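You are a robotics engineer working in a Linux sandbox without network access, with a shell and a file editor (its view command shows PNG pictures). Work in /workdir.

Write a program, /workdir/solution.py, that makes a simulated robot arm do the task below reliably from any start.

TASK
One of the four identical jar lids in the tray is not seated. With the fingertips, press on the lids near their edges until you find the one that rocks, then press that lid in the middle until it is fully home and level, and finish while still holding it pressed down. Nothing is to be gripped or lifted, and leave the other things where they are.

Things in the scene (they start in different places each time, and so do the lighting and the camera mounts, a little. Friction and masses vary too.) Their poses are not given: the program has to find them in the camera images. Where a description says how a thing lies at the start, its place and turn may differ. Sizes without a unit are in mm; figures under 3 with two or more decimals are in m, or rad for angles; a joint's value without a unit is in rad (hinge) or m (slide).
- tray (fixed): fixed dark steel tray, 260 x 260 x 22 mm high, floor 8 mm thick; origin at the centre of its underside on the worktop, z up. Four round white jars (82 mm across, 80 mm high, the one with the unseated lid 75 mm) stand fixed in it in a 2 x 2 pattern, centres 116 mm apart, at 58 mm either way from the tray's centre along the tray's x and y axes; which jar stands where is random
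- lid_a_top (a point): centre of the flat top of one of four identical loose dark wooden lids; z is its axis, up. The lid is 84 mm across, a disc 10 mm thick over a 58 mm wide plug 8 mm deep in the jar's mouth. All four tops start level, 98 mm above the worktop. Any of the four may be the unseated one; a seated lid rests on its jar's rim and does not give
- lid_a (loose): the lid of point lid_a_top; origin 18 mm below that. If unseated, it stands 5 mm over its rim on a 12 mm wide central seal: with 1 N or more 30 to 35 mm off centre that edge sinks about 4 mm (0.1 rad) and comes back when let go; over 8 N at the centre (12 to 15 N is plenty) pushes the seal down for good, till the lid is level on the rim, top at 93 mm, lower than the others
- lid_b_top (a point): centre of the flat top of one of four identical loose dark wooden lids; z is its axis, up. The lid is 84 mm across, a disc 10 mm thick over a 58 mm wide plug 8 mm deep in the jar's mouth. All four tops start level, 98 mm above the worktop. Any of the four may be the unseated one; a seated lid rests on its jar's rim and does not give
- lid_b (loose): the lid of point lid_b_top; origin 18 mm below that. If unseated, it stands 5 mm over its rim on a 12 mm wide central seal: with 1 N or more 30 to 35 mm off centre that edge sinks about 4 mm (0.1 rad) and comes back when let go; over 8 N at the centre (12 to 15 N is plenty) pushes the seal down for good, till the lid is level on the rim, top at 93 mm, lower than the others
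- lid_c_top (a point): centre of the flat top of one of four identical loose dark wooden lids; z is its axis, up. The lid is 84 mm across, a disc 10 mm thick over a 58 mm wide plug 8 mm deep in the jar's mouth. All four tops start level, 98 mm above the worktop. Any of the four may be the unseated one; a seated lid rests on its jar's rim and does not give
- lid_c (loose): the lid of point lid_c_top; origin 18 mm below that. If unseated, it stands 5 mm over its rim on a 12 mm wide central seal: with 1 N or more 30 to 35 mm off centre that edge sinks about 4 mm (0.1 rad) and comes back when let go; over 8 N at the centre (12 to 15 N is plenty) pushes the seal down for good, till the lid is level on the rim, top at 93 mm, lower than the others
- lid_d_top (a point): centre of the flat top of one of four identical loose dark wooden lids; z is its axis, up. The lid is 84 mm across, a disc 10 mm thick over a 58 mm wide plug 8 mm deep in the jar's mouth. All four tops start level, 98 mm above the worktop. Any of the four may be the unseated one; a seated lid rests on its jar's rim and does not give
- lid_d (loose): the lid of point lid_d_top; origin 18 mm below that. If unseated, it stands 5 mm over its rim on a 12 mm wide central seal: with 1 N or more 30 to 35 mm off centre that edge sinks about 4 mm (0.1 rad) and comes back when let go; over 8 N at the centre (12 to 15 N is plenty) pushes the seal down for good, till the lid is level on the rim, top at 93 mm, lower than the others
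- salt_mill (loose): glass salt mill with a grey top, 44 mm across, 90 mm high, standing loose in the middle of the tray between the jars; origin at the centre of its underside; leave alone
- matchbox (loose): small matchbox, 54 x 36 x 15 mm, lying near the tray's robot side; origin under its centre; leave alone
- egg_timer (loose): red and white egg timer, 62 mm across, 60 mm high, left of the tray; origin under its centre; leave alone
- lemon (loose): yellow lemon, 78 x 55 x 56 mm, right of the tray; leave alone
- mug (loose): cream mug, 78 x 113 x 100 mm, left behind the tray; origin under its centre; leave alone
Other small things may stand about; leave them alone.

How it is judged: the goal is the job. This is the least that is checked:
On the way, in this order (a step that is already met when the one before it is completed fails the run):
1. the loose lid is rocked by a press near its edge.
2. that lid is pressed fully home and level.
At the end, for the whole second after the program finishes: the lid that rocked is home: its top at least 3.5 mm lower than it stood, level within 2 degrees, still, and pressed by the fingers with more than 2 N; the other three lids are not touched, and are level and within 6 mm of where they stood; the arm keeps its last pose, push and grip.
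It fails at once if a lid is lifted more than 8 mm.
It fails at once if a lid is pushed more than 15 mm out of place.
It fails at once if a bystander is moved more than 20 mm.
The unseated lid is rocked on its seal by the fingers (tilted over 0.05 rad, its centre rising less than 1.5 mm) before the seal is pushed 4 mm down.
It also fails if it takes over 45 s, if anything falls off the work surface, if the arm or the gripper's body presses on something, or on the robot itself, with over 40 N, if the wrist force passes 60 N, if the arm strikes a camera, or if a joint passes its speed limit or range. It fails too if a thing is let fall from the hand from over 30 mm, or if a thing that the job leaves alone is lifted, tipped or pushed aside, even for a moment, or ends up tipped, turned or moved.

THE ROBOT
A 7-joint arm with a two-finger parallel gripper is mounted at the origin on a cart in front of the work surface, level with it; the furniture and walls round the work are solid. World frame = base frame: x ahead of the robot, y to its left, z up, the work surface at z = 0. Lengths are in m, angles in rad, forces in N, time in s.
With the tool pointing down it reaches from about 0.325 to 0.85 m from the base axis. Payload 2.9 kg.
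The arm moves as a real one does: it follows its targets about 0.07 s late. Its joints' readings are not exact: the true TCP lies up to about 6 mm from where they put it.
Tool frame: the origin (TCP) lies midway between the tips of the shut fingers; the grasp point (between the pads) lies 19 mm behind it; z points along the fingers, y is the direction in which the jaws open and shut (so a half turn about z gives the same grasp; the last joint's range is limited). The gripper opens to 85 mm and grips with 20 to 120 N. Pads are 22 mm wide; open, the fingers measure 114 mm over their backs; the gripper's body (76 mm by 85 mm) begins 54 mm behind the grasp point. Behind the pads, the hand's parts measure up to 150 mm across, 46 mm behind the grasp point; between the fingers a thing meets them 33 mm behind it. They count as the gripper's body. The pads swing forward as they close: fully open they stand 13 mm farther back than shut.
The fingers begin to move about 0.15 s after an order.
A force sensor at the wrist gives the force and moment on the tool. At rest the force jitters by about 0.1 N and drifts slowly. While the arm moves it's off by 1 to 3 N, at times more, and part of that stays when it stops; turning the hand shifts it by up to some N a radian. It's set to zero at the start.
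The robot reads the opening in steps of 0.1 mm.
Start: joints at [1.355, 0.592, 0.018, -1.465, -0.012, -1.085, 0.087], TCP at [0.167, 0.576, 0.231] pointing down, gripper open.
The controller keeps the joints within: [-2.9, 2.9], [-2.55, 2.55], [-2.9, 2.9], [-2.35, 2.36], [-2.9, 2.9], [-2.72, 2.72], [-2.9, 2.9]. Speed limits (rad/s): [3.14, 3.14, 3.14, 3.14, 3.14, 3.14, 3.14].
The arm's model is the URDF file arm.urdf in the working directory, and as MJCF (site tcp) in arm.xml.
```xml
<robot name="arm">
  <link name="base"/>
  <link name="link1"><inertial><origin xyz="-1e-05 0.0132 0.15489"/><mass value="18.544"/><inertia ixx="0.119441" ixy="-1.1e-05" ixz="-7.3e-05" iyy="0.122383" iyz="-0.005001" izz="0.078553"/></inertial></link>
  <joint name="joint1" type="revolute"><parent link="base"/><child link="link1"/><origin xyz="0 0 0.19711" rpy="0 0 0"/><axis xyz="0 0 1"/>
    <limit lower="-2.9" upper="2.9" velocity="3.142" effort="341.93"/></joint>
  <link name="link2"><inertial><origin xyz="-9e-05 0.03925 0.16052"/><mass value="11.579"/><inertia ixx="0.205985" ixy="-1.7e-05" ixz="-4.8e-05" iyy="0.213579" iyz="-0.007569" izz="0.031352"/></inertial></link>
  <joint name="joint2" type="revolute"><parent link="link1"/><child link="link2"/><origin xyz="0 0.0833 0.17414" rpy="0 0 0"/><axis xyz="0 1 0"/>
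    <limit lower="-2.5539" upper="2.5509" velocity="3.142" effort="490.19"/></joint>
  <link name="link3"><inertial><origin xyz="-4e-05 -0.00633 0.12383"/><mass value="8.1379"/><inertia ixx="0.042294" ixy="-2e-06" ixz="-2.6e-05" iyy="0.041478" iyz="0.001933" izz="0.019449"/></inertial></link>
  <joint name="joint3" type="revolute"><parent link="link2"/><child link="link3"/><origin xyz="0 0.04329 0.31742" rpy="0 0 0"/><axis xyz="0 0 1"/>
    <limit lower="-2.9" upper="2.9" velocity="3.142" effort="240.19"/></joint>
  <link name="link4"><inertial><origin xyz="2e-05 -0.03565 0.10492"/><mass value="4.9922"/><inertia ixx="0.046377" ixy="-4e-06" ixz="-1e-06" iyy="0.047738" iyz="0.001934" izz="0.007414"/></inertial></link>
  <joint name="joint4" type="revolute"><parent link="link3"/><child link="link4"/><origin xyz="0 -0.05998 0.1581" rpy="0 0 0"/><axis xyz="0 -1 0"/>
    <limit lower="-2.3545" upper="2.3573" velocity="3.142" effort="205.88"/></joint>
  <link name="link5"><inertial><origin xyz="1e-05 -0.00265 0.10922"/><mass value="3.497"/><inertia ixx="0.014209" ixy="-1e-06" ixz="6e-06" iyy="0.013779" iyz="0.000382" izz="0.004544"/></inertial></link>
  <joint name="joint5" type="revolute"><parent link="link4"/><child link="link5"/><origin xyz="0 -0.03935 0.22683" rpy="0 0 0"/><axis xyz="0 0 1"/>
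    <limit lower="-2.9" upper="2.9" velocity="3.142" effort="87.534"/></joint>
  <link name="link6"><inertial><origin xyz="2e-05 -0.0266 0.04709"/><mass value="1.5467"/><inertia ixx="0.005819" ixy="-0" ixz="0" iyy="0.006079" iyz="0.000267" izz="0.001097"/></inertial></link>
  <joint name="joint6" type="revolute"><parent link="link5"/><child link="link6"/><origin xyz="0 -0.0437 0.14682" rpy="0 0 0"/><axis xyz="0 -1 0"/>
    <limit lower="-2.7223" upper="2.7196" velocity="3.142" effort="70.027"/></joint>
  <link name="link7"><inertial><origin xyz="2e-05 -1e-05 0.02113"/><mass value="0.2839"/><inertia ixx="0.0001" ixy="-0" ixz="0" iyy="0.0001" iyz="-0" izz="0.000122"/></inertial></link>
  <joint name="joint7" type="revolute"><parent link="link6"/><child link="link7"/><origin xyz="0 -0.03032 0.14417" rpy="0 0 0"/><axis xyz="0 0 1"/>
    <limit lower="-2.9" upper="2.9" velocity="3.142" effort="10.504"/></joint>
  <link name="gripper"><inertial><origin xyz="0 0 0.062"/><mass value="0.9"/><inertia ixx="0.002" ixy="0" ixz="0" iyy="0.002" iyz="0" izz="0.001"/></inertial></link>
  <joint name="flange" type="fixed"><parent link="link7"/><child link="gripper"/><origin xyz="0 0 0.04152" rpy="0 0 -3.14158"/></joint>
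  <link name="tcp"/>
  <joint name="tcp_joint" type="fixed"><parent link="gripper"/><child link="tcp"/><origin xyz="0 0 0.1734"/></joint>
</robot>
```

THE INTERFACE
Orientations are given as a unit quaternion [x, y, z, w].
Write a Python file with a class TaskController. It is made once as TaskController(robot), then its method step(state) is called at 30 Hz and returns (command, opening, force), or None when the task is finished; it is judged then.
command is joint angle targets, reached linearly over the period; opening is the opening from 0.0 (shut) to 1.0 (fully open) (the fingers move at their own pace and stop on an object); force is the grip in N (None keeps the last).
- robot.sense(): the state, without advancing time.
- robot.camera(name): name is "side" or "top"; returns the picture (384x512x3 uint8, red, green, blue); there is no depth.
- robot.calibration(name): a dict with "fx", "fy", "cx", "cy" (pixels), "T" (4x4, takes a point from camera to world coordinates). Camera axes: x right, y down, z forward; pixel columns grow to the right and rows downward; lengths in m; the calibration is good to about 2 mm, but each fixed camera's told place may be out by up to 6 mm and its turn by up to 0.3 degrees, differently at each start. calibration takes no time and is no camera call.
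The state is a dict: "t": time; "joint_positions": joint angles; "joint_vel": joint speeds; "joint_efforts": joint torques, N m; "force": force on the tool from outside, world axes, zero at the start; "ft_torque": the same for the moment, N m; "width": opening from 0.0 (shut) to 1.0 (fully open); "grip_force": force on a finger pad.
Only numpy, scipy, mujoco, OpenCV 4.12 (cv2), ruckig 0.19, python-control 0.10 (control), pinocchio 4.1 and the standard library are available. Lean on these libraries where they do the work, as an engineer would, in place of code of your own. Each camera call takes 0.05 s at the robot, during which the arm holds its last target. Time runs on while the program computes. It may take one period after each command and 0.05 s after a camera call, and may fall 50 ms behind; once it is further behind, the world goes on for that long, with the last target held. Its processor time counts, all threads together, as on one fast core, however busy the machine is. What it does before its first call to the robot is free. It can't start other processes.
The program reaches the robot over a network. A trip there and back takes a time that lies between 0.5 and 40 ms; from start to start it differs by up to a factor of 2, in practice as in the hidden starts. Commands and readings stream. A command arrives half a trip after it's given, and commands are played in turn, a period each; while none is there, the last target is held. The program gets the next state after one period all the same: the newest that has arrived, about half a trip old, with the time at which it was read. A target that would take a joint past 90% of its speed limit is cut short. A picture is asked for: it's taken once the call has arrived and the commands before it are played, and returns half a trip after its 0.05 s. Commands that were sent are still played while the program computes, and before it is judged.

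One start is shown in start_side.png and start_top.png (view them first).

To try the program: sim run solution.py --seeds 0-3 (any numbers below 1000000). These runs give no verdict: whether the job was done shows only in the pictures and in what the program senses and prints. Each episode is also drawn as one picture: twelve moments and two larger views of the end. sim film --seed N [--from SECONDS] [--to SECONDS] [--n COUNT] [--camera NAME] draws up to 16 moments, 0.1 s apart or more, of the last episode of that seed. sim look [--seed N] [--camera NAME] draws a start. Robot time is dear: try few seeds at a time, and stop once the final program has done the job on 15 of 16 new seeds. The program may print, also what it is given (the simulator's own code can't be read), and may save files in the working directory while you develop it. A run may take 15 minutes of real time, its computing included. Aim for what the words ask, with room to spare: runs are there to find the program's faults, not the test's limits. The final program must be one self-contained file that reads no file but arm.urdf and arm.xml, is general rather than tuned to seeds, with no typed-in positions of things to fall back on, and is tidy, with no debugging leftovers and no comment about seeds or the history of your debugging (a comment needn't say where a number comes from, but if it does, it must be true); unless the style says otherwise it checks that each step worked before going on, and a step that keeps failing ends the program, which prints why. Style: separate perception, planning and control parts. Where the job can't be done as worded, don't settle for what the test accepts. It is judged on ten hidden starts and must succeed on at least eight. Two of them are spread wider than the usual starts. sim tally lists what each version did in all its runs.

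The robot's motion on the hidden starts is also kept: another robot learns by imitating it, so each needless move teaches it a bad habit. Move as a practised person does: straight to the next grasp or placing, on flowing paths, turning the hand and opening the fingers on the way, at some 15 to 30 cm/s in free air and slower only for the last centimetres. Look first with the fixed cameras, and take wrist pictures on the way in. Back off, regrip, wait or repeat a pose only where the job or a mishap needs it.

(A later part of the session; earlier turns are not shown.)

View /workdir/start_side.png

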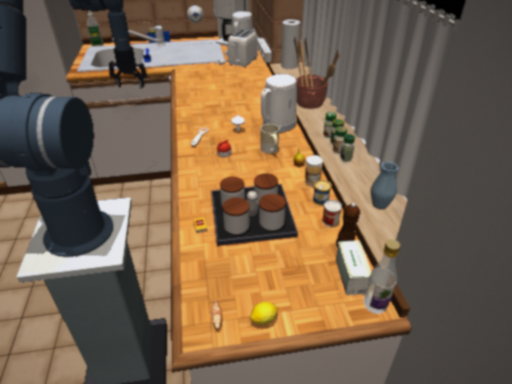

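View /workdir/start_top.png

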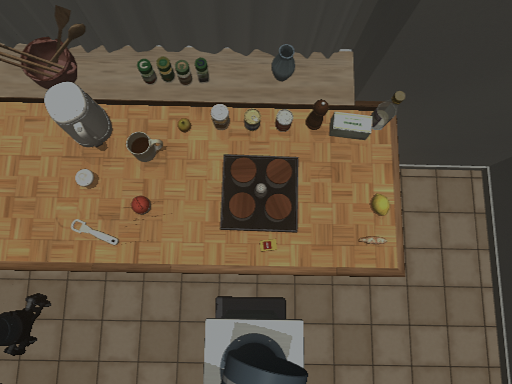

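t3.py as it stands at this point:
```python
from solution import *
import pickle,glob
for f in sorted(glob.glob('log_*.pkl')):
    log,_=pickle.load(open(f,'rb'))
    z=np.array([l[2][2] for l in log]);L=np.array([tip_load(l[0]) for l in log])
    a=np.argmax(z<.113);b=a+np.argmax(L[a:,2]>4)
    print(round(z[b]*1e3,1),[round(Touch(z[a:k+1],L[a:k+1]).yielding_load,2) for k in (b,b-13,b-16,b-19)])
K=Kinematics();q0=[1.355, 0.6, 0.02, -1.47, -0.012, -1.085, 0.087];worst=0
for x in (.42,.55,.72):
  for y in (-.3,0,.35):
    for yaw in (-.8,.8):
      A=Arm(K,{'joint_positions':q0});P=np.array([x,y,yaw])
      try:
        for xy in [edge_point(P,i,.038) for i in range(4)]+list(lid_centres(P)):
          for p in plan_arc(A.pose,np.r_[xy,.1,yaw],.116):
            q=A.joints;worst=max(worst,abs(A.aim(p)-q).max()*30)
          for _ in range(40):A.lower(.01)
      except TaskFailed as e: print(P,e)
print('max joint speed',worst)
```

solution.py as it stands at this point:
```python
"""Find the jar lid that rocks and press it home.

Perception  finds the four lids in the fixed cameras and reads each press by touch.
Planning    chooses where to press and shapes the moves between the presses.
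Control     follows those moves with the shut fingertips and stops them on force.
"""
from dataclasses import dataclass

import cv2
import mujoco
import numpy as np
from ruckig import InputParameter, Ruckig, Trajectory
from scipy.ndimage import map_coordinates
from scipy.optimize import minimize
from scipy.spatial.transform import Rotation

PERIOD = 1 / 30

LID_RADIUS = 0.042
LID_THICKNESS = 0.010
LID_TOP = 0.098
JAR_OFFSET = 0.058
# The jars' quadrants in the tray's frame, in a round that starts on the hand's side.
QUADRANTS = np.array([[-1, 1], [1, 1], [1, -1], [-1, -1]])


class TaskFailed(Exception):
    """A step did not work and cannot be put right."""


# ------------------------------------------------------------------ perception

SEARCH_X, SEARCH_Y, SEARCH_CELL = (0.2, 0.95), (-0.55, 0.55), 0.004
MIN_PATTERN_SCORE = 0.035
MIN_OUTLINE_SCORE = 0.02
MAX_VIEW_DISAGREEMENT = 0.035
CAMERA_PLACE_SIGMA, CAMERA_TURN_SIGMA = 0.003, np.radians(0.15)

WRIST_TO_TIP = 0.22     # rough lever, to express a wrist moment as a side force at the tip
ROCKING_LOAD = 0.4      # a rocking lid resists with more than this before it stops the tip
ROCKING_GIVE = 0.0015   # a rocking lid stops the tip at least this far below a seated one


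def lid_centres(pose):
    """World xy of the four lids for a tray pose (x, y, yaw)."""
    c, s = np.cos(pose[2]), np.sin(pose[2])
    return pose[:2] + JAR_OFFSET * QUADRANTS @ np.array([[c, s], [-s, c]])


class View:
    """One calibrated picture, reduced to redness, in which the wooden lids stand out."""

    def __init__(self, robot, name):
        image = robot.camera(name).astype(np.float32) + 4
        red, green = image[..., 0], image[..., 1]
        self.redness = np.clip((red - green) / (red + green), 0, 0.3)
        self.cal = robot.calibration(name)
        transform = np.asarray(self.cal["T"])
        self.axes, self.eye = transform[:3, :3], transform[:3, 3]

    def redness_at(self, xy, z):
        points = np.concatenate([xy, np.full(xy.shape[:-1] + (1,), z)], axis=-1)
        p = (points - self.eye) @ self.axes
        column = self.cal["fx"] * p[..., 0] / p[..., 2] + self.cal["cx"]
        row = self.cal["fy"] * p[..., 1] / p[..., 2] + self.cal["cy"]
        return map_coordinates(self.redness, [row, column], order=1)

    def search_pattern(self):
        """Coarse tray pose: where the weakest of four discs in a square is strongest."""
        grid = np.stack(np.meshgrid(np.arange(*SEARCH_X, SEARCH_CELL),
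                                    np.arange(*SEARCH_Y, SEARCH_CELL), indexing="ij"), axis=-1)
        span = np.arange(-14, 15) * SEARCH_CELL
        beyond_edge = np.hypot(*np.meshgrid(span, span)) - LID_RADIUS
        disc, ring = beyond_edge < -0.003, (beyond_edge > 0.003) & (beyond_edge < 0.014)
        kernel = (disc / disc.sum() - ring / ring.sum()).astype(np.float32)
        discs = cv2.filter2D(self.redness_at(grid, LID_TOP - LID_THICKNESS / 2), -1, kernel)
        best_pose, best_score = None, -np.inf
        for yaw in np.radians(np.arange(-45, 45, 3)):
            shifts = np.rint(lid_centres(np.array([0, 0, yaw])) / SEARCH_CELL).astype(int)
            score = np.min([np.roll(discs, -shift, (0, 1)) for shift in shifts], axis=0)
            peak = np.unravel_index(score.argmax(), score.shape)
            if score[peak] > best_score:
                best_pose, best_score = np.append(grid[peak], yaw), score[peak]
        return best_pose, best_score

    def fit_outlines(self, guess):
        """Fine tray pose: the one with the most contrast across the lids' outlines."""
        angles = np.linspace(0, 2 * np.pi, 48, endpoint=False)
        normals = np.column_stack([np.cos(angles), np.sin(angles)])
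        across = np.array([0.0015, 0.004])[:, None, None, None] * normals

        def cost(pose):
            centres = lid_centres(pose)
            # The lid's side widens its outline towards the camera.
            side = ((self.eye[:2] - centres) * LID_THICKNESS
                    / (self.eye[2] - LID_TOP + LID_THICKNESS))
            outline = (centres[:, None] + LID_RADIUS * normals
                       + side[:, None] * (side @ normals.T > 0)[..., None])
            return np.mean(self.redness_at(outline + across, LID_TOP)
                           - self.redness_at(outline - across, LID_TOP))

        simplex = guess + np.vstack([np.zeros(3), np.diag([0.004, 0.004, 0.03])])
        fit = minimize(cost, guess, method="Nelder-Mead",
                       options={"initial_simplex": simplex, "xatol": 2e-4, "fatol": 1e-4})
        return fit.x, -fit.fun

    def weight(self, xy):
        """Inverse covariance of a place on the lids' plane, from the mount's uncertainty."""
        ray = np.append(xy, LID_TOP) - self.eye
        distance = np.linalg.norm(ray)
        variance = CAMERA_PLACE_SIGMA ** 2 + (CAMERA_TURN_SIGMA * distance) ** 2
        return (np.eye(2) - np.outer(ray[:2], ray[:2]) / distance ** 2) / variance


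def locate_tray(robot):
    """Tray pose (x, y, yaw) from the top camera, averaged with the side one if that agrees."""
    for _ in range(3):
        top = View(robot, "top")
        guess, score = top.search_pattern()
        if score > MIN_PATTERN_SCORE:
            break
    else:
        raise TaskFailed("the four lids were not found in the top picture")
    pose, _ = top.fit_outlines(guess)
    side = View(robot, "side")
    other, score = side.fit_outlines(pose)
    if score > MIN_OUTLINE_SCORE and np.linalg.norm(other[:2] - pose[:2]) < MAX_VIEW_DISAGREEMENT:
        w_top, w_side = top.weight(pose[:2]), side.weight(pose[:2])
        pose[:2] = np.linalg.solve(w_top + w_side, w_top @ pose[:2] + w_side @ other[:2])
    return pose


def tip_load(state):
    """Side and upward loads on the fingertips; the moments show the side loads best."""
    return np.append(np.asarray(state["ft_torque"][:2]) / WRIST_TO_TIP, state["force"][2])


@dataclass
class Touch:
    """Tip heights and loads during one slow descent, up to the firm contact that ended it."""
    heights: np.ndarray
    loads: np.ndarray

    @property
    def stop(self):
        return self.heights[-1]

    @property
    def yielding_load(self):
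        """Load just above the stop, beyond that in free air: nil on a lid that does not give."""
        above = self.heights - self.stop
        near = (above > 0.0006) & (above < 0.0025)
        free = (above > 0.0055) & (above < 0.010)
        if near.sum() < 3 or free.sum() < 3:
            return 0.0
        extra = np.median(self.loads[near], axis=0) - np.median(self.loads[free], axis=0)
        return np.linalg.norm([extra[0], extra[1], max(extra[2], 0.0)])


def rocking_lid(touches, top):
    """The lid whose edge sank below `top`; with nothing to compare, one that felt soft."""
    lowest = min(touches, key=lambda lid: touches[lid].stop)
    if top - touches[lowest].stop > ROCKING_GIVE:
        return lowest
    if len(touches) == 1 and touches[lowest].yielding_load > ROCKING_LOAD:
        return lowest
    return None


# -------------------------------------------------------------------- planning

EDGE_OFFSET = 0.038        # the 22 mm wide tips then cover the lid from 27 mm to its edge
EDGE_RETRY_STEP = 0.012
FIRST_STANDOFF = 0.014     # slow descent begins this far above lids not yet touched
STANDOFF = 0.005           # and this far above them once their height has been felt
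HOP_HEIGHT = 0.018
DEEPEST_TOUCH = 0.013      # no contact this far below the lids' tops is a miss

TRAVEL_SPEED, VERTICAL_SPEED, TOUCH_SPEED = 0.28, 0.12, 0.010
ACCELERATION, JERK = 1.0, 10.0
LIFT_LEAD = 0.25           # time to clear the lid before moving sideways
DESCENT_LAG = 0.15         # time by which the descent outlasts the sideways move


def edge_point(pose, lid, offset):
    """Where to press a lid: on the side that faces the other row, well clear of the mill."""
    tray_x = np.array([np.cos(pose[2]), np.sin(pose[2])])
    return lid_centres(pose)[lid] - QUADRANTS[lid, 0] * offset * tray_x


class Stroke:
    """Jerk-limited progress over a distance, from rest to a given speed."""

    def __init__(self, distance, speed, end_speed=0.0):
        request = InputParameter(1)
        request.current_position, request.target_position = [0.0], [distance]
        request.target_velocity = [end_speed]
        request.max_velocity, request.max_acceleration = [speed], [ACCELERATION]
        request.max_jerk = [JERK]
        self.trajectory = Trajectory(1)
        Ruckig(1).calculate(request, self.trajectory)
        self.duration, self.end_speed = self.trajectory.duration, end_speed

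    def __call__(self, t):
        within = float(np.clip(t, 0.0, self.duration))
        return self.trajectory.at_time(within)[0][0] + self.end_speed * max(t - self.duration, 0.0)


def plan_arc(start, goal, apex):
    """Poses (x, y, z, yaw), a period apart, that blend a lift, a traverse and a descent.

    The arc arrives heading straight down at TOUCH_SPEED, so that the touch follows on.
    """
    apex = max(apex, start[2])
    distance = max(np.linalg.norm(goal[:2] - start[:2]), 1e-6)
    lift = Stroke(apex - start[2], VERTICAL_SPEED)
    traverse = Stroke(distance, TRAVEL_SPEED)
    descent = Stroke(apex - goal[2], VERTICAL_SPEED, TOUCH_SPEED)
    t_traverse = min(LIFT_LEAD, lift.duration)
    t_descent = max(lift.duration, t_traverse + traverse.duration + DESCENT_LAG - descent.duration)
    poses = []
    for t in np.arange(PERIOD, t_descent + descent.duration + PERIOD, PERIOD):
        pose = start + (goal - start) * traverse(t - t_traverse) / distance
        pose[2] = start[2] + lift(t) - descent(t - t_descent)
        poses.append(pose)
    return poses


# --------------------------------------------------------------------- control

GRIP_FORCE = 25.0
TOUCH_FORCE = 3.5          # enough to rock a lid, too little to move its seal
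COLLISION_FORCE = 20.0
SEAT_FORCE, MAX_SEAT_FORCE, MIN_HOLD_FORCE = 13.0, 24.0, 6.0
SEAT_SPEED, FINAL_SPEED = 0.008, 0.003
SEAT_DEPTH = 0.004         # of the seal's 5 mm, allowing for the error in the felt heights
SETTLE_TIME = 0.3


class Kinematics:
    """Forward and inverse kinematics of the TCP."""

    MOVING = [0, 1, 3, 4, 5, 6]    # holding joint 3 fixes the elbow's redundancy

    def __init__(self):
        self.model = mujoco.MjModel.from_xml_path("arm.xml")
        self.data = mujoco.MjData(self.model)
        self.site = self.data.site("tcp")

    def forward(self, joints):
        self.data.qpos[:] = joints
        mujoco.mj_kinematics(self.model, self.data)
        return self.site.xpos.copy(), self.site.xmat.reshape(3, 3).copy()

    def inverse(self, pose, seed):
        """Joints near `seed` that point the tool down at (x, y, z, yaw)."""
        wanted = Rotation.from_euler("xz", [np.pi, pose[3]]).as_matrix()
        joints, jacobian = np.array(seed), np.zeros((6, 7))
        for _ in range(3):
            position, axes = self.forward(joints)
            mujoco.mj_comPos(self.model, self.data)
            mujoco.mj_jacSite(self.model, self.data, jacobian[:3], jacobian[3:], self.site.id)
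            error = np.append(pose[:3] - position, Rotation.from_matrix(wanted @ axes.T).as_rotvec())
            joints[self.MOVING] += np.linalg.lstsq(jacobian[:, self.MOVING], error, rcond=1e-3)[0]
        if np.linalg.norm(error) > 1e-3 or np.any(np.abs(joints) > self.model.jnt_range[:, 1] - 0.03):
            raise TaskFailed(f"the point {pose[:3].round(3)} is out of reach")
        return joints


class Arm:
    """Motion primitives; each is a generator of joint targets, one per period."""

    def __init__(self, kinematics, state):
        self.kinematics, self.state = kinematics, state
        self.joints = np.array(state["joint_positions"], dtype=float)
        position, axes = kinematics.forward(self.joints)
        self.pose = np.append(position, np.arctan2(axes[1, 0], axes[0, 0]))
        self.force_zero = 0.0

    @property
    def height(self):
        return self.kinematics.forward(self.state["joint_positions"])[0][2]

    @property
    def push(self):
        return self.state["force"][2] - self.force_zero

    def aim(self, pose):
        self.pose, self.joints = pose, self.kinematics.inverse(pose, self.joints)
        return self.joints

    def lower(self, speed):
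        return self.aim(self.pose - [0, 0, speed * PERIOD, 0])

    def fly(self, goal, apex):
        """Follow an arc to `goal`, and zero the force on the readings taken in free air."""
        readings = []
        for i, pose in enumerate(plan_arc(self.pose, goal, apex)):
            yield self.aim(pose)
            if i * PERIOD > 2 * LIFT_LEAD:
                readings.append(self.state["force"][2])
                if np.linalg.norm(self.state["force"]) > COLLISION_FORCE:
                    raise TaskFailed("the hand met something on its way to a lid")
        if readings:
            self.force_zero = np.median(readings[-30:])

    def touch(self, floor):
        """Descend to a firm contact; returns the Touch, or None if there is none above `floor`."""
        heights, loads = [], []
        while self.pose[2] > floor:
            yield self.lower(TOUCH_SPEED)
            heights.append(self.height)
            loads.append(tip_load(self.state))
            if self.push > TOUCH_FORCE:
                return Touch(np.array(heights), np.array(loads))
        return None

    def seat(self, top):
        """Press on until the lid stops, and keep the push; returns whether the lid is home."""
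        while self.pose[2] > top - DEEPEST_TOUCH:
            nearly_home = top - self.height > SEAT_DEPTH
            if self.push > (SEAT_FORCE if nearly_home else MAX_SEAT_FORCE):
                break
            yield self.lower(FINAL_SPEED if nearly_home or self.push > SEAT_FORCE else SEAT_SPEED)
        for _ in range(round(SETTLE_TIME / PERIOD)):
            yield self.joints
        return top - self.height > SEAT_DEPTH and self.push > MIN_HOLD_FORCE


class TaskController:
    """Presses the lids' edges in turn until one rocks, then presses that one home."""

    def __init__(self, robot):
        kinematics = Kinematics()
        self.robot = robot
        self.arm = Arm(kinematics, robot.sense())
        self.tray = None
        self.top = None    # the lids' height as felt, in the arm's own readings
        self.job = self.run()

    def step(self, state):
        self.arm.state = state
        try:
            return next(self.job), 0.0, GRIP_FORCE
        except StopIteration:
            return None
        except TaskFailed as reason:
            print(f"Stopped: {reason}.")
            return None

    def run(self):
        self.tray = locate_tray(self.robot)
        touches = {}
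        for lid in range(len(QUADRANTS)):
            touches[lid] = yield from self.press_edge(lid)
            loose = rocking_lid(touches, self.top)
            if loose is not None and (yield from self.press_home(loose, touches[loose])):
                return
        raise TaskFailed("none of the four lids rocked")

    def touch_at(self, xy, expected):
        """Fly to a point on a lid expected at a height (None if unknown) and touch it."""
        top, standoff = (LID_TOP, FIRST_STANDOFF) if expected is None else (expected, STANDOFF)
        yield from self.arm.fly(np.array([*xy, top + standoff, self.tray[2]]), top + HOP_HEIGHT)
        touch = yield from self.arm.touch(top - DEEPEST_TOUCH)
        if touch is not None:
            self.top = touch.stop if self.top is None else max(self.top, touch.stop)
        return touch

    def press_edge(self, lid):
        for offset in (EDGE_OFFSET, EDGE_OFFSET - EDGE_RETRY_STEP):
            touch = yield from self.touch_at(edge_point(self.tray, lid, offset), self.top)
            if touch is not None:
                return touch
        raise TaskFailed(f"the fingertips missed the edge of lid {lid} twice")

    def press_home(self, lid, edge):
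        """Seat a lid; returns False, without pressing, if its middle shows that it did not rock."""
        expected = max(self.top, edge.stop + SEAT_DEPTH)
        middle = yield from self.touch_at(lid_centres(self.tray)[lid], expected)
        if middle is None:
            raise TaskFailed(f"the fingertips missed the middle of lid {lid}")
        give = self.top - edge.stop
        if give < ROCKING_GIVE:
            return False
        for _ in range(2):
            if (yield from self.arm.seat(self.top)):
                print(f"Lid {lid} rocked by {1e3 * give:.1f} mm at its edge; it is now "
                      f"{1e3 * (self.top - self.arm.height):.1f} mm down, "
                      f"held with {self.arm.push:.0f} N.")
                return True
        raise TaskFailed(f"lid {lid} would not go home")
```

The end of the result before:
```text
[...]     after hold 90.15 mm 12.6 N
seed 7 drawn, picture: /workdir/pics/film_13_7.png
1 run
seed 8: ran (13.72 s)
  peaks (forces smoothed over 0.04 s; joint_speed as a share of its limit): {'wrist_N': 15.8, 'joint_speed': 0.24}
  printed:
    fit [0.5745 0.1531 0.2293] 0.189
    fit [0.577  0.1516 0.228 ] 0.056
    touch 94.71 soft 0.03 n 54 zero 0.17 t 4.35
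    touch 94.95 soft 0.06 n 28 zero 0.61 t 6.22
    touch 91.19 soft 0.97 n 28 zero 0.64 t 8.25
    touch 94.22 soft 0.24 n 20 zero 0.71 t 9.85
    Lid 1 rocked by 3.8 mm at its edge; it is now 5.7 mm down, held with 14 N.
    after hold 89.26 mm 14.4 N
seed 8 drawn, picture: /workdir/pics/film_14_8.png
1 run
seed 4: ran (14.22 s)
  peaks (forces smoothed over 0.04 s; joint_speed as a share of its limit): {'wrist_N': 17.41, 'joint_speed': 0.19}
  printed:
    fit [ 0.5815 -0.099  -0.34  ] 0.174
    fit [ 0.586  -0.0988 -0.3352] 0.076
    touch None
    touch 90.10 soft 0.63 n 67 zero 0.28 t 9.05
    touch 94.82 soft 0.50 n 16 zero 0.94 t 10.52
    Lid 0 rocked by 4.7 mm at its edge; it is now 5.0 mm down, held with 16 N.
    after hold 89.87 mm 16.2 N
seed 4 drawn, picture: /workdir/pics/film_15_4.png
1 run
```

```bash
cd /workdir; sed -i 's/for x in (.42,.55,.72)/for x in (.46,.55,.67)/; s/(-.3,0,.35)/(-.25,0,.3)/' t3.py; python t3.py | tail -2; sim run solution.py --seeds 100-107; sim run solution.py --seeds 108-115
```

```text
90.1 [np.float64(0.11), np.float64(0.07), np.float64(0.08), np.float64(0.18)]
max joint speed 1.4449138177845833
seed 100: ran (10.4 s)
  peaks (forces smoothed over 0.04 s; joint_speed as a share of its limit): {'wrist_N': 17.78, 'joint_speed': 0.21}
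  printed:
    Lid 0 rocked by 4.1 mm at its edge; it is now 4.9 mm down, held with 14 N.
seed 101: ran (10.53 s)
  peaks (forces smoothed over 0.04 s; joint_speed as a share of its limit): {'wrist_N': 17.44, 'joint_speed': 0.26}
  printed:
    Lid 0 rocked by 4.4 mm at its edge; it is now 4.9 mm down, held with 12 N.
seed 102: ran (10.53 s)
  peaks (forces smoothed over 0.04 s; joint_speed as a share of its limit): {'wrist_N': 18.41, 'joint_speed': 0.24}
  printed:
    Lid 0 rocked by 4.9 mm at its edge; it is now 4.9 mm down, held with 14 N.
seed 103: ran (12.62 s)
  peaks (forces smoothed over 0.04 s; joint_speed as a share of its limit): {'wrist_N': 15.26, 'joint_speed': 0.19}
  printed:
    Lid 2 rocked by 4.0 mm at its edge; it is now 5.6 mm down, held with 14 N.
seed 104: ran (12.19 s)
  peaks (forces smoothed over 0.04 s; joint_speed as a share of its limit): {'wrist_N': 16.71, 'joint_speed': 0.17}
  printed:
    Lid 2 rocked by 4.2 mm at its edge; it is now 5.1 mm down, held with 15 N.
seed 105: ran (13.99 s)
  peaks (forces smoothed over 0.04 s; joint_speed as a share of its limit): {'wrist_N': 17.13, 'joint_speed': 0.18}
  printed:
    Lid 3 rocked by 5.2 mm at its edge; it is now 5.0 mm down, held with 16 N.
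seed 106: ran (10.86 s)
  peaks (forces smoothed over 0.04 s; joint_speed as a share of its limit): {'wrist_N': 16.53, 'joint_speed': 0.19}
  printed:
    Lid 1 rocked by 3.8 mm at its edge; it is now 5.5 mm down, held with 15 N.
seed 107: ran (11.16 s)
  peaks (forces smoothed over 0.04 s; joint_speed as a share of its limit): {'wrist_N': 16.15, 'joint_speed': 0.2}
  printed:
    Lid 1 rocked by 3.9 mm at its edge; it is now 5.4 mm down, held with 15 N.
seed 100 drawn, picture: /workdir/pics/film_23_100.png
seed 101 drawn, picture: /workdir/pics/film_23_101.png
seed 102 drawn, picture: /workdir/pics/film_23_102.png
seed 103 drawn, picture: /workdir/pics/film_23_103.png
seed 104 drawn, picture: /workdir/pics/film_23_104.png
seed 105 drawn, picture: /workdir/pics/film_23_105.png
seed 106 drawn, picture: /workdir/pics/film_23_106.png
seed 107 drawn, picture: /workdir/pics/film_23_107.png
8 run
seed 108: ran (9.03 s)
  peaks (forces smoothed over 0.04 s; joint_speed as a share of its limit): {'wrist_N': 15.55, 'joint_speed': 0.18}
  printed:
    Lid 0 rocked by 4.9 mm at its edge; it is now 4.9 mm down, held with 15 N.
seed 109: ran (13.79 s)
  peaks (forces smoothed over 0.04 s; joint_speed as a share of its limit): {'wrist_N': 16.44, 'joint_speed': 0.18}
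  printed:
    Lid 3 rocked by 4.3 mm at its edge; it is now 4.9 mm down, held with 15 N.
seed 110: ran (13.6 s)
  peaks (forces smoothed over 0.04 s; joint_speed as a share of its limit): {'wrist_N': 16.01, 'joint_speed': 0.19}
  printed:
    Lid 3 rocked by 4.0 mm at its edge; it is now 4.9 mm down, held with 14 N.
seed 111: ran (10.89 s)
  peaks (forces smoothed over 0.04 s; joint_speed as a share of its limit): {'wrist_N': 17.92, 'joint_speed': 0.23}
  printed:
    Lid 0 rocked by 4.8 mm at its edge; it is now 4.9 mm down, held with 14 N.
seed 112: ran (8.96 s)
  peaks (forces smoothed over 0.04 s; joint_speed as a share of its limit): {'wrist_N': 15.59, 'joint_speed': 0.17}
  printed:
    Lid 0 rocked by 4.4 mm at its edge; it is now 4.9 mm down, held with 15 N.
seed 113: ran (10.93 s)
  peaks (forces smoothed over 0.04 s; joint_speed as a share of its limit): {'wrist_N': 24.32, 'joint_speed': 0.23}
  printed:
    Lid 0 rocked by 4.8 mm at its edge; it is now 4.9 mm down, held with 16 N.
seed 114: ran (9.26 s)
  peaks (forces smoothed over 0.04 s; joint_speed as a share of its limit): {'wrist_N': 17.33, 'joint_speed': 0.19}
  printed:
    Lid 0 rocked by 4.0 mm at its edge; it is now 4.9 mm down, held with 16 N.
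seed 115: ran (10.59 s)
  peaks (forces smoothed over 0.04 s; joint_speed as a share of its limit): {'wrist_N': 16.97, 'joint_speed': 0.19}
  printed:
    Lid 1 rocked by 3.4 mm at its edge; it is now 5.5 mm down, held with 16 N.
seed 108 drawn, picture: /workdir/pics/film_31_108.png
seed 109 drawn, picture: /workdir/pics/film_31_109.png
seed 110 drawn, picture: /workdir/pics/film_31_110.png
seed 111 drawn, picture: /workdir/pics/film_31_111.png
seed 112 drawn, picture: /workdir/pics/film_31_112.png
seed 113 drawn, picture: /workdir/pics/film_31_113.png
seed 114 drawn, picture: /workdir/pics/film_31_114.png
seed 115 drawn, picture: /workdir/pics/film_31_115.png
8 run
```

```bash
cd /workdir; (cat solution.py; cat <<'E'

import pickle,time
class TaskController(TaskController):
    def run(s):
        s.tray=locate_tray(s.robot)
        t=yield from s.press_edge(0)
        print(t.stop,t.yielding_load)
        pickle.dump((t.heights,t.loads),open('first_%.2f.pkl'%time.time(),'wb'))
E
) > d4.py; sim run d4.py --seeds 100-102 | grep '  0\.'; sim run d4.py --seeds 113 | grep '  0\.'
cat > t4.py <<'E'
from solution import *
import pickle,glob
D=[pickle.load(open(f,'rb')) for f in sorted(glob.glob('first_*.pkl'))]
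for f in sorted(glob.glob('log_*.pkl'))[:9]:
    log,_=pickle.load(open(f,'rb'))
    z=np.array([l[2][2] for l in log]);L=np.array([tip_load(l[0]) for l in log])
    a=np.argmax(z<.113);b=a+np.argmax(L[a:,2]>4);D.append((z[a:b+1],L[a:b+1]))
o=[]
for z,L in D:
    im=np.full((250,400,3),255,np.uint8);X=390-(z-z[-1])*1e3*25
    for k in range(16):cv2.line(im,(390-k*25,0),(390-k*25,250),(230,)*3)
    for k in range(0,250,50):cv2.line(im,(0,k),(400,k),(230,)*3)
    for j,c in enumerate([(0,160,0),(255,0,0),(0,0,255)]):cv2.polylines(im,[np.c_[X,150-100*(L[:,j]-np.median(L[:,j]))].astype(np.int32)],False,c,1,cv2.LINE_AA)
    cv2.putText(im,'%.1f'%(z[-1]*1e3),(5,20),0,.6,(0,0,0));o.append(im)
while len(o)%4:o.append(o[0]*0)
cv2.imwrite('p.png',np.vstack([np.hstack(o[i:i+4]) for i in range(0,len(o),4)]))
E
python t4.py
```

View /workdir/p.png

```text
    0.090521441347924 0.3577012857174672
    0.09030025869597227 0.2723154113980191
    0.08998240770594154 0.3655858829671475
    0.09042101826140522 0.30364868575687515
```

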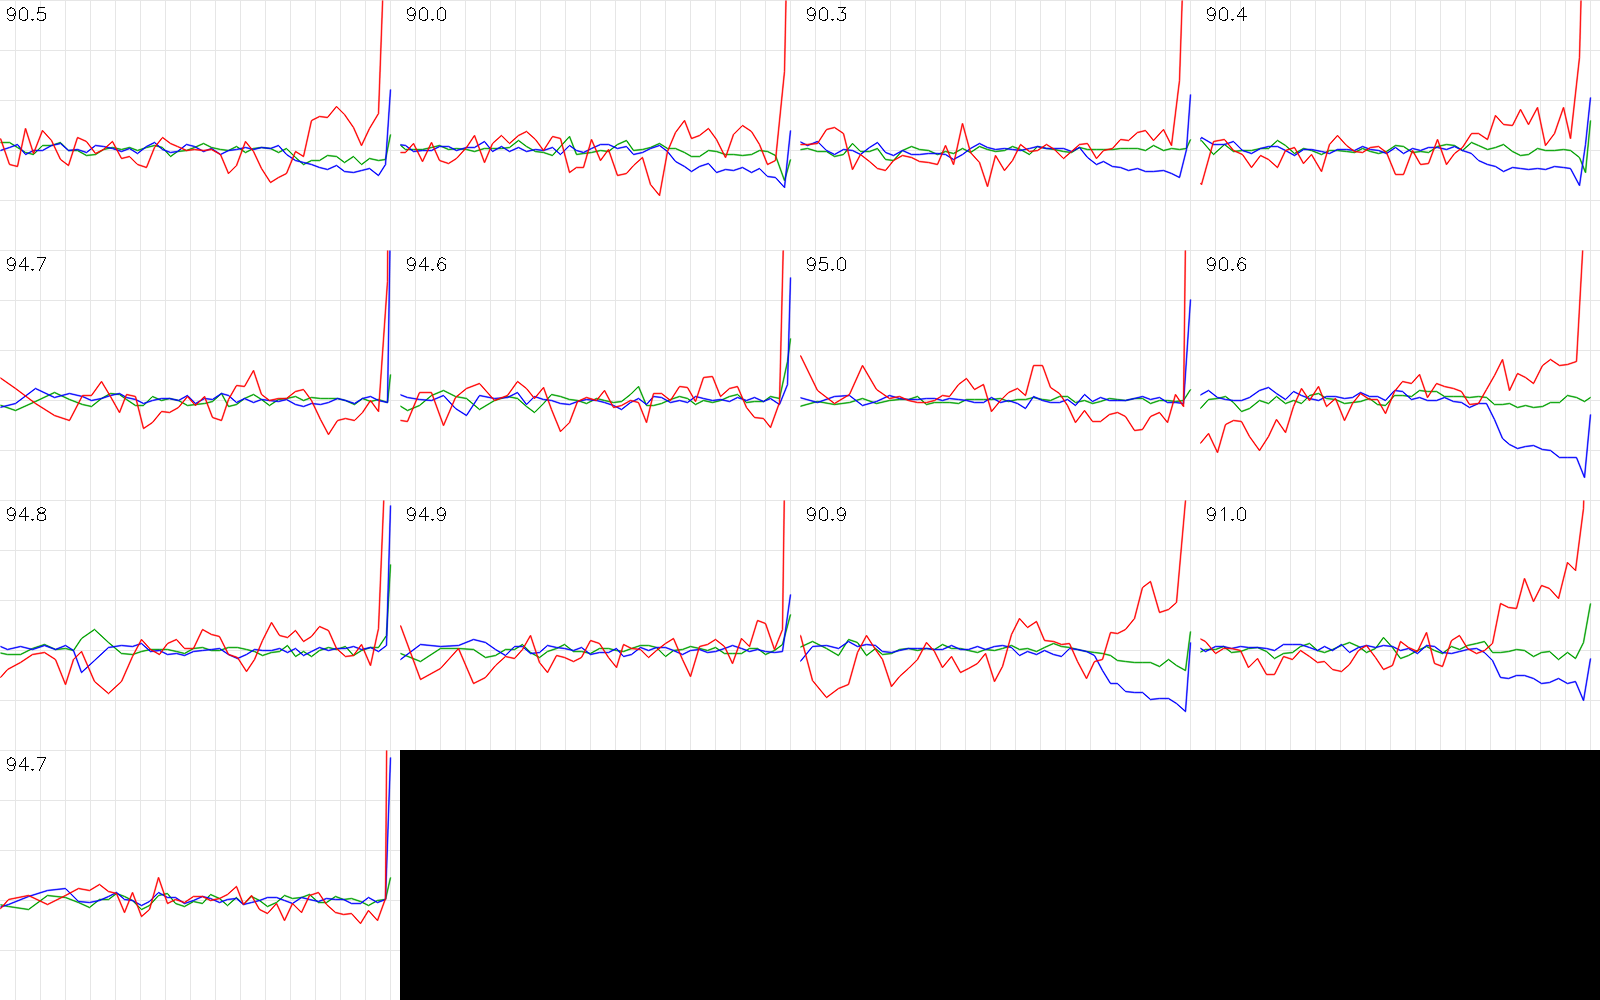

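```bash
cd /workdir; cp solution.py old.py; python - <<'E'
s=open('solution.py').read()
a=s.index("WRIST_TO_TIP = ");b=s.index("ROCKING_GIVE = ")
s=s[:a]+"ROCKING_MOMENT = 0.022  # a tilting lid drags on the tips with more than this, N m at the wrist\n"+s[b:]
a=s.index("def tip_load");b=s.index("@dataclass")
s=s[:a]+s[b:]
a=s.index('    """Tip heights and loads');b=s.index("def rocking_lid")
s=s[:a]+'''    """Tip heights and wrist moments during a slow descent, up to the contact that ended it."""
    heights: np.ndarray
    moments: np.ndarray

    @property
    def stop(self):
        return self.heights[-1]

    @property
    def drag(self):
        """Moment just above the stop, beyond that in free air: nil on a lid that does not give.

        A lid tilts under less than 1 N, which the moment shows more clearly than the force.
        """
        above = self.heights - self.stop
        near = (above > 0.0006) & (above < 0.0028)
        free = (above > 0.0055) & (above < 0.010)
        if near.sum() < 3 or free.sum() < 3:
            return 0.0
        return np.linalg.norm(np.median(self.moments[near], axis=0)
                              - np.median(self.moments[free], axis=0))


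'''+s[b:]
s=s.replace("touches[lowest].yielding_load > ROCKING_LOAD","touches[lowest].drag > ROCKING_MOMENT")
s=s.replace("heights, loads = [], []","heights, moments = [], []").replace("loads.append(tip_load(self.state))",'moments.append(self.state["ft_torque"][:2])').replace("np.array(loads)","np.array(moments)")
s=s.replace("one that felt soft.","one felt to tilt.")
open('solution.py','w').write(s)
t=open('t4.py').read().split("o=[]")[0].replace("from solution import *","from old import *\nimport solution")
open('t5.py','w').write(t+"for z,L in D: print(round(z[-1]*1e3,1),round(solution.Touch(z,L[:,:2]*.22).drag,4))")
E
python t5.py && sim run solution.py --seeds 200-207 | grep -v drawn && sim run solution.py --seeds 208-215| grep -v drawn
```

```text
90.5 0.0511
90.0 0.0487
90.3 0.0482
90.4 0.0428
94.7 0.0062
94.6 0.0073
95.0 0.0034
90.6 0.1171
94.8 0.0065
94.9 0.0091
90.9 0.1056
91.0 0.0741
94.7 0.0045
seed 200: ran (13.7 s)
  peaks (forces smoothed over 0.04 s; joint_speed as a share of its limit): {'wrist_N': 16.05, 'joint_speed': 0.17}
  printed:
    Lid 3 rocked by 4.4 mm at its edge; it is now 5.0 mm down, held with 15 N.
seed 201: ran (14.03 s)
  peaks (forces smoothed over 0.04 s; joint_speed as a share of its limit): {'wrist_N': 16.48, 'joint_speed': 0.2}
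  printed:
    Lid 3 rocked by 5.1 mm at its edge; it is now 4.9 mm down, held with 15 N.
seed 202: ran (8.97 s)
  peaks (forces smoothed over 0.04 s; joint_speed as a share of its limit): {'wrist_N': 14.31, 'joint_speed': 0.19}
  printed:
    Lid 0 rocked by 5.0 mm at its edge; it is now 4.9 mm down, held with 14 N.
seed 203: ran (10.67 s)
  peaks (forces smoothed over 0.04 s; joint_speed as a share of its limit): {'wrist_N': 16.28, 'joint_speed': 0.17}
  printed:
    Lid 1 rocked by 3.9 mm at its edge; it is now 5.4 mm down, held with 15 N.
seed 204: ran (13.9 s)
  peaks (forces smoothed over 0.04 s; joint_speed as a share of its limit): {'wrist_N': 15.89, 'joint_speed': 0.18}
  printed:
    Lid 3 rocked by 4.8 mm at its edge; it is now 5.0 mm down, held with 15 N.
seed 205: ran (10.82 s)
  peaks (forces smoothed over 0.04 s; joint_speed as a share of its limit): {'wrist_N': 15.88, 'joint_speed': 0.2}
  printed:
    Lid 1 rocked by 3.7 mm at its edge; it is now 5.4 mm down, held with 15 N.
seed 206: ran (13.89 s)
  peaks (forces smoothed over 0.04 s; joint_speed as a share of its limit): {'wrist_N': 17.15, 'joint_speed': 0.21}
  printed:
    Lid 3 rocked by 4.7 mm at its edge; it is now 5.0 mm down, held with 16 N.
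seed 207: ran (13.97 s)
  peaks (forces smoothed over 0.04 s; joint_speed as a share of its limit): {'wrist_N': 16.94, 'joint_speed': 0.19}
  printed:
    Lid 3 rocked by 3.9 mm at its edge; it is now 4.9 mm down, held with 16 N.
8 run
seed 208: ran (10.56 s)
  peaks (forces smoothed over 0.04 s; joint_speed as a share of its limit): {'wrist_N': 16.87, 'joint_speed': 0.19}
  printed:
    Lid 1 rocked by 3.1 mm at its edge; it is now 5.4 mm down, held with 16 N.
seed 209: ran (10.57 s)
  peaks (forces smoothed over 0.04 s; joint_speed as a share of its limit): {'wrist_N': 16.71, 'joint_speed': 0.17}
  printed:
    Lid 1 rocked by 3.5 mm at its edge; it is now 5.4 mm down, held with 15 N.
seed 210: ran (10.7 s)
  peaks (forces smoothed over 0.04 s; joint_speed as a share of its limit): {'wrist_N': 16.04, 'joint_speed': 0.19}
  printed:
    Lid 1 rocked by 3.9 mm at its edge; it is now 5.5 mm down, held with 15 N.
seed 211: ran (13.93 s)
  peaks (forces smoothed over 0.04 s; joint_speed as a share of its limit): {'wrist_N': 15.75, 'joint_speed': 0.2}
  printed:
    Lid 3 rocked by 4.4 mm at its edge; it is now 4.9 mm down, held with 14 N.
seed 212: ran (12.86 s)
  peaks (forces smoothed over 0.04 s; joint_speed as a share of its limit): {'wrist_N': 16.19, 'joint_speed': 0.2}
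  printed:
    Lid 2 rocked by 3.7 mm at its edge; it is now 5.6 mm down, held with 15 N.
seed 213: ran (10.89 s)
  peaks (forces smoothed over 0.04 s; joint_speed as a share of its limit): {'wrist_N': 16.15, 'joint_speed': 0.19}
  printed:
    Lid 1 rocked by 4.3 mm at its edge; it is now 5.5 mm down, held with 15 N.
seed 214: ran (12.43 s)
  peaks (forces smoothed over 0.04 s; joint_speed as a share of its limit): {'wrist_N': 16.31, 'joint_speed': 0.18}
  printed:
    Lid 2 rocked by 3.8 mm at its edge; it is now 5.6 mm down, held with 15 N.
seed 215: ran (10.99 s)
  peaks (forces smoothed over 0.04 s; joint_speed as a share of its limit): {'wrist_N': 16.11, 'joint_speed': 0.2}
  printed:
    Lid 1 rocked by 3.4 mm at its edge; it is now 5.4 mm down, held with 15 N.
8 run
```

View /workdir/pics/film_39_201.png

```bash
cd /workdir; ls pics | grep -E '_2[01][0-9]'; python -c "
import cv2,glob,numpy as np
o=[]
for s in range(200,216):
    im=cv2.imread(glob.glob('pics/film_*_%d.png'%s)[0]);o.append(cv2.resize(im[790:1010,770:1020],None,fx=1.6,fy=1.6,interpolation=cv2.INTER_CUBIC))
cv2.imwrite('z.png',np.vstack([np.hstack(o[i:i+4]) for i in range(0,16,4)]))"; sim tally; sed -n 36,46p solution.py; grep -n -i -E 'load|seed' solution.py
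```

View /workdir/z.png

```text
The path /workdir/pics/film_39_201.png does not exist. Please provide a valid path.
```

```text
film_43_200.png
film_43_201.png
film_43_202.png
film_43_203.png
film_43_204.png
film_43_205.png
film_43_206.png
film_43_207.png
film_51_208.png
film_51_209.png
film_51_210.png
film_51_211.png
film_51_212.png
film_51_213.png
film_51_214.png
film_51_215.png
version 1, grab.py: 2 runs, on seeds 0-1; peak wrist force 1 N, highest fall 0 mm, largest shift of a thing to be left alone 0 mm
version 2, exp1.py: 1 runs, on seeds 0; peak wrist force 16 N, highest fall 0 mm, largest shift of a thing to be left alone 0 mm
version 3, dbg.py: 3 runs, on seeds 0-2; peak wrist force 17 N, highest fall 0 mm, largest shift of a thing to be left alone 5 mm
version 4, dbg.py: 6 runs, on seeds 3-8; peak wrist force 17 N, highest fall 0 mm, largest shift of a thing to be left alone 5 mm
version 5, d1.py: 1 runs, on seeds 7; peak wrist force 20 N, highest fall 0 mm, largest shift of a thing to be left alone 5 mm
version 6, d2.py: 1 runs, on seeds 8; peak wrist force 16 N, highest fall 0 mm, largest shift of a thing to be left alone 5 mm
version 7, d3.py: 1 runs, on seeds 4; peak wrist force 17 N, highest fall 0 mm, largest shift of a thing to be left alone 5 mm
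version 8, solution.py: 16 runs, on seeds 100-115; peak wrist force 24 N, highest fall 0 mm, largest shift of a thing to be left alone 5 mm
version 9, d4.py: 4 runs, on seeds 100-102,113; peak wrist force 14 N, highest fall 0 mm, largest shift of a thing to be left alone 3 mm
version 10, solution.py as it stands: 16 runs, on seeds 200-215; peak wrist force 17 N, highest fall 0 mm, largest shift of a thing to be left alone 5 mm
MAX_VIEW_DISAGREEMENT = 0.035
CAMERA_PLACE_SIGMA, CAMERA_TURN_SIGMA = 0.003, np.radians(0.15)

ROCKING_MOMENT = 0.022  # a tilting lid drags on the tips with more than this, N m at the wrist
ROCKING_GIVE = 0.0015   # a rocking lid stops the tip at least this far below a seated one


def lid_centres(pose):
    """World xy of the four lids for a tray pose (x, y, yaw)."""
    c, s = np.cos(pose[2]), np.sin(pose[2])
    return pose[:2] + JAR_OFFSET * QUADRANTS @ np.array([[c, s], [-s, c]])
252:    def inverse(self, pose, seed):
253:        """Joints near `seed` that point the tool down at (x, y, z, yaw)."""
255:        joints, jacobian = np.array(seed), np.zeros((6, 7))
```

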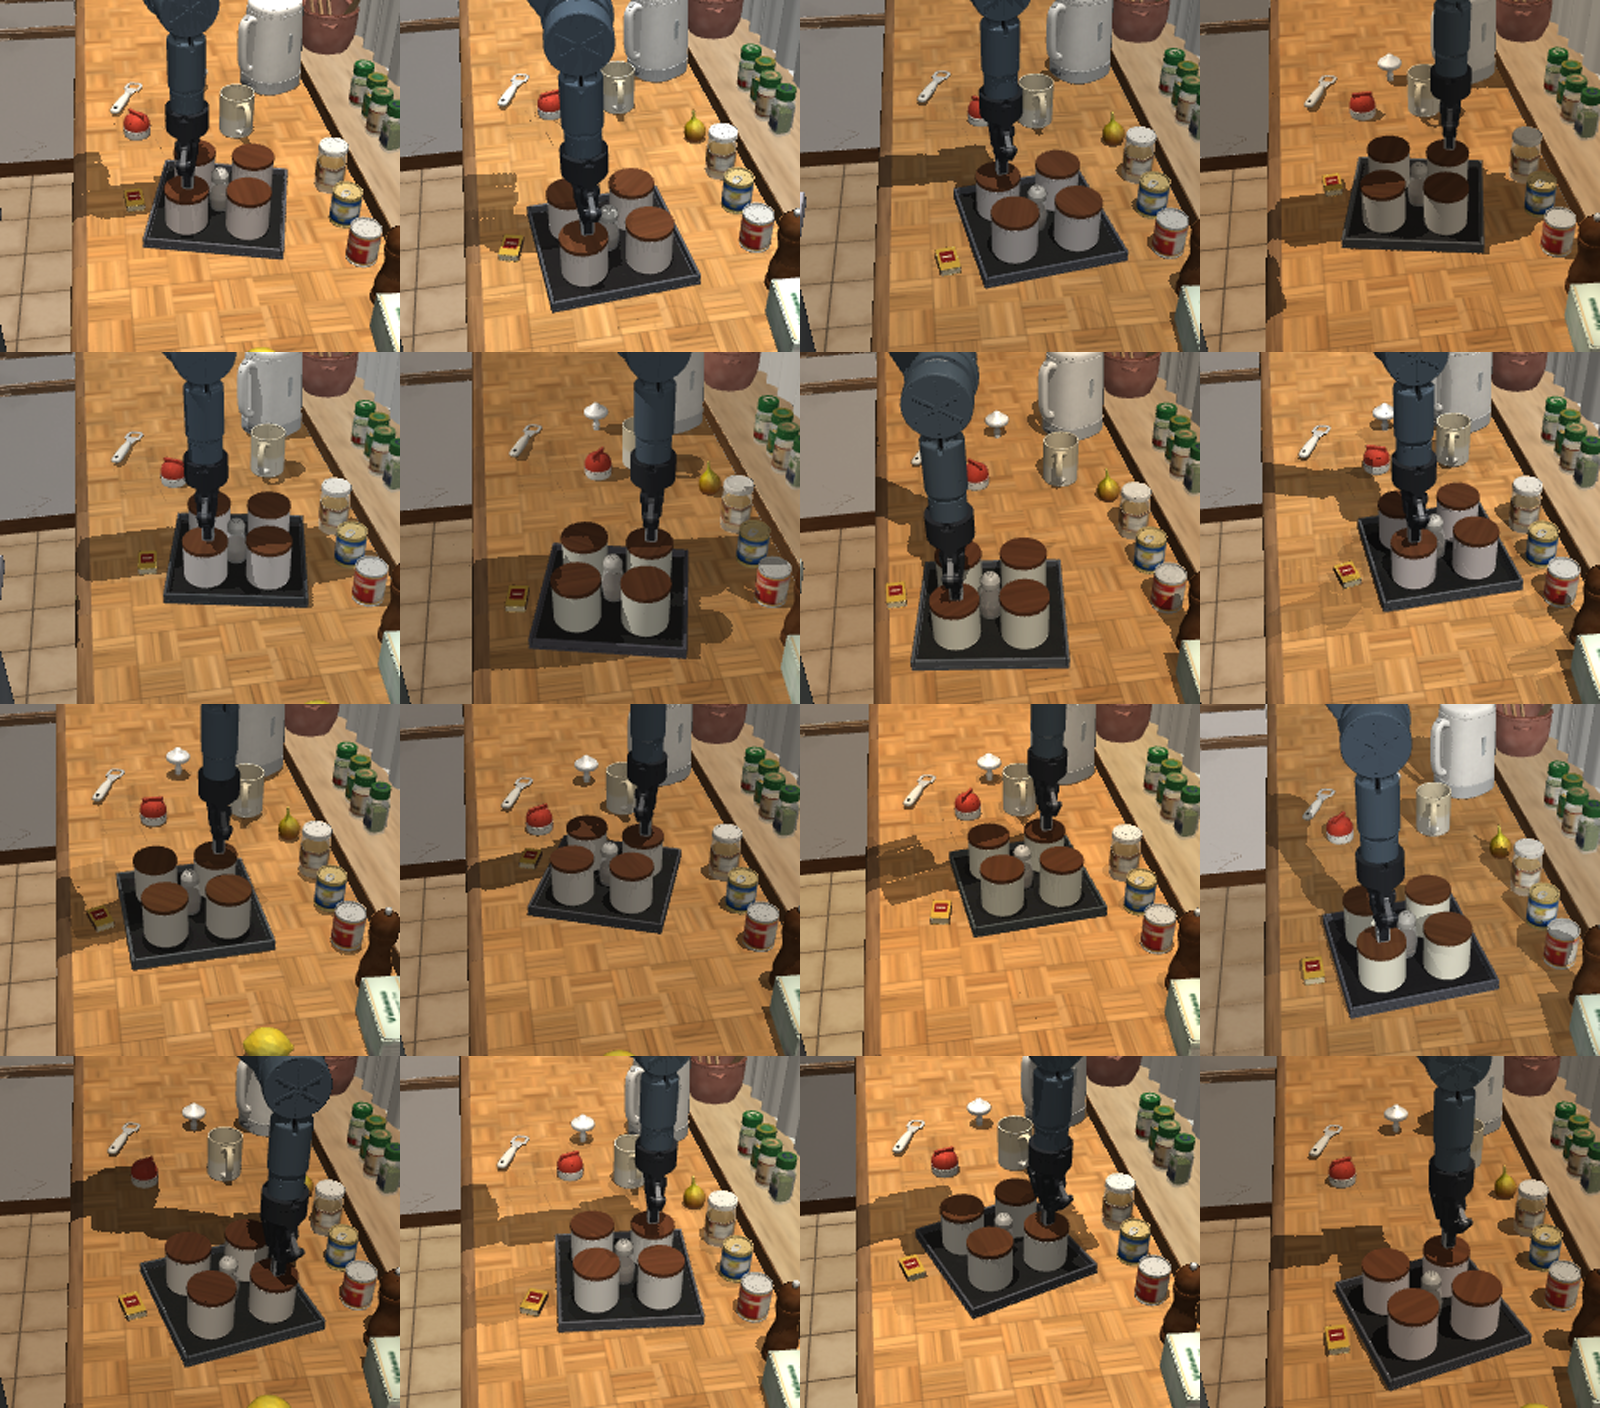

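```bash
cd /workdir; rm -rf data __pycache__ *.pkl t[0-5].py d[1-4].py dbg*.py exp1.py grab.py old.py perc.py show*.py m.png p.png z.png; ls; python -c "import ast;ast.parse(open('solution.py').read())"
```

```text
arm.urdf
arm.xml
pics
solution.py
start_side.png
start_top.png
```

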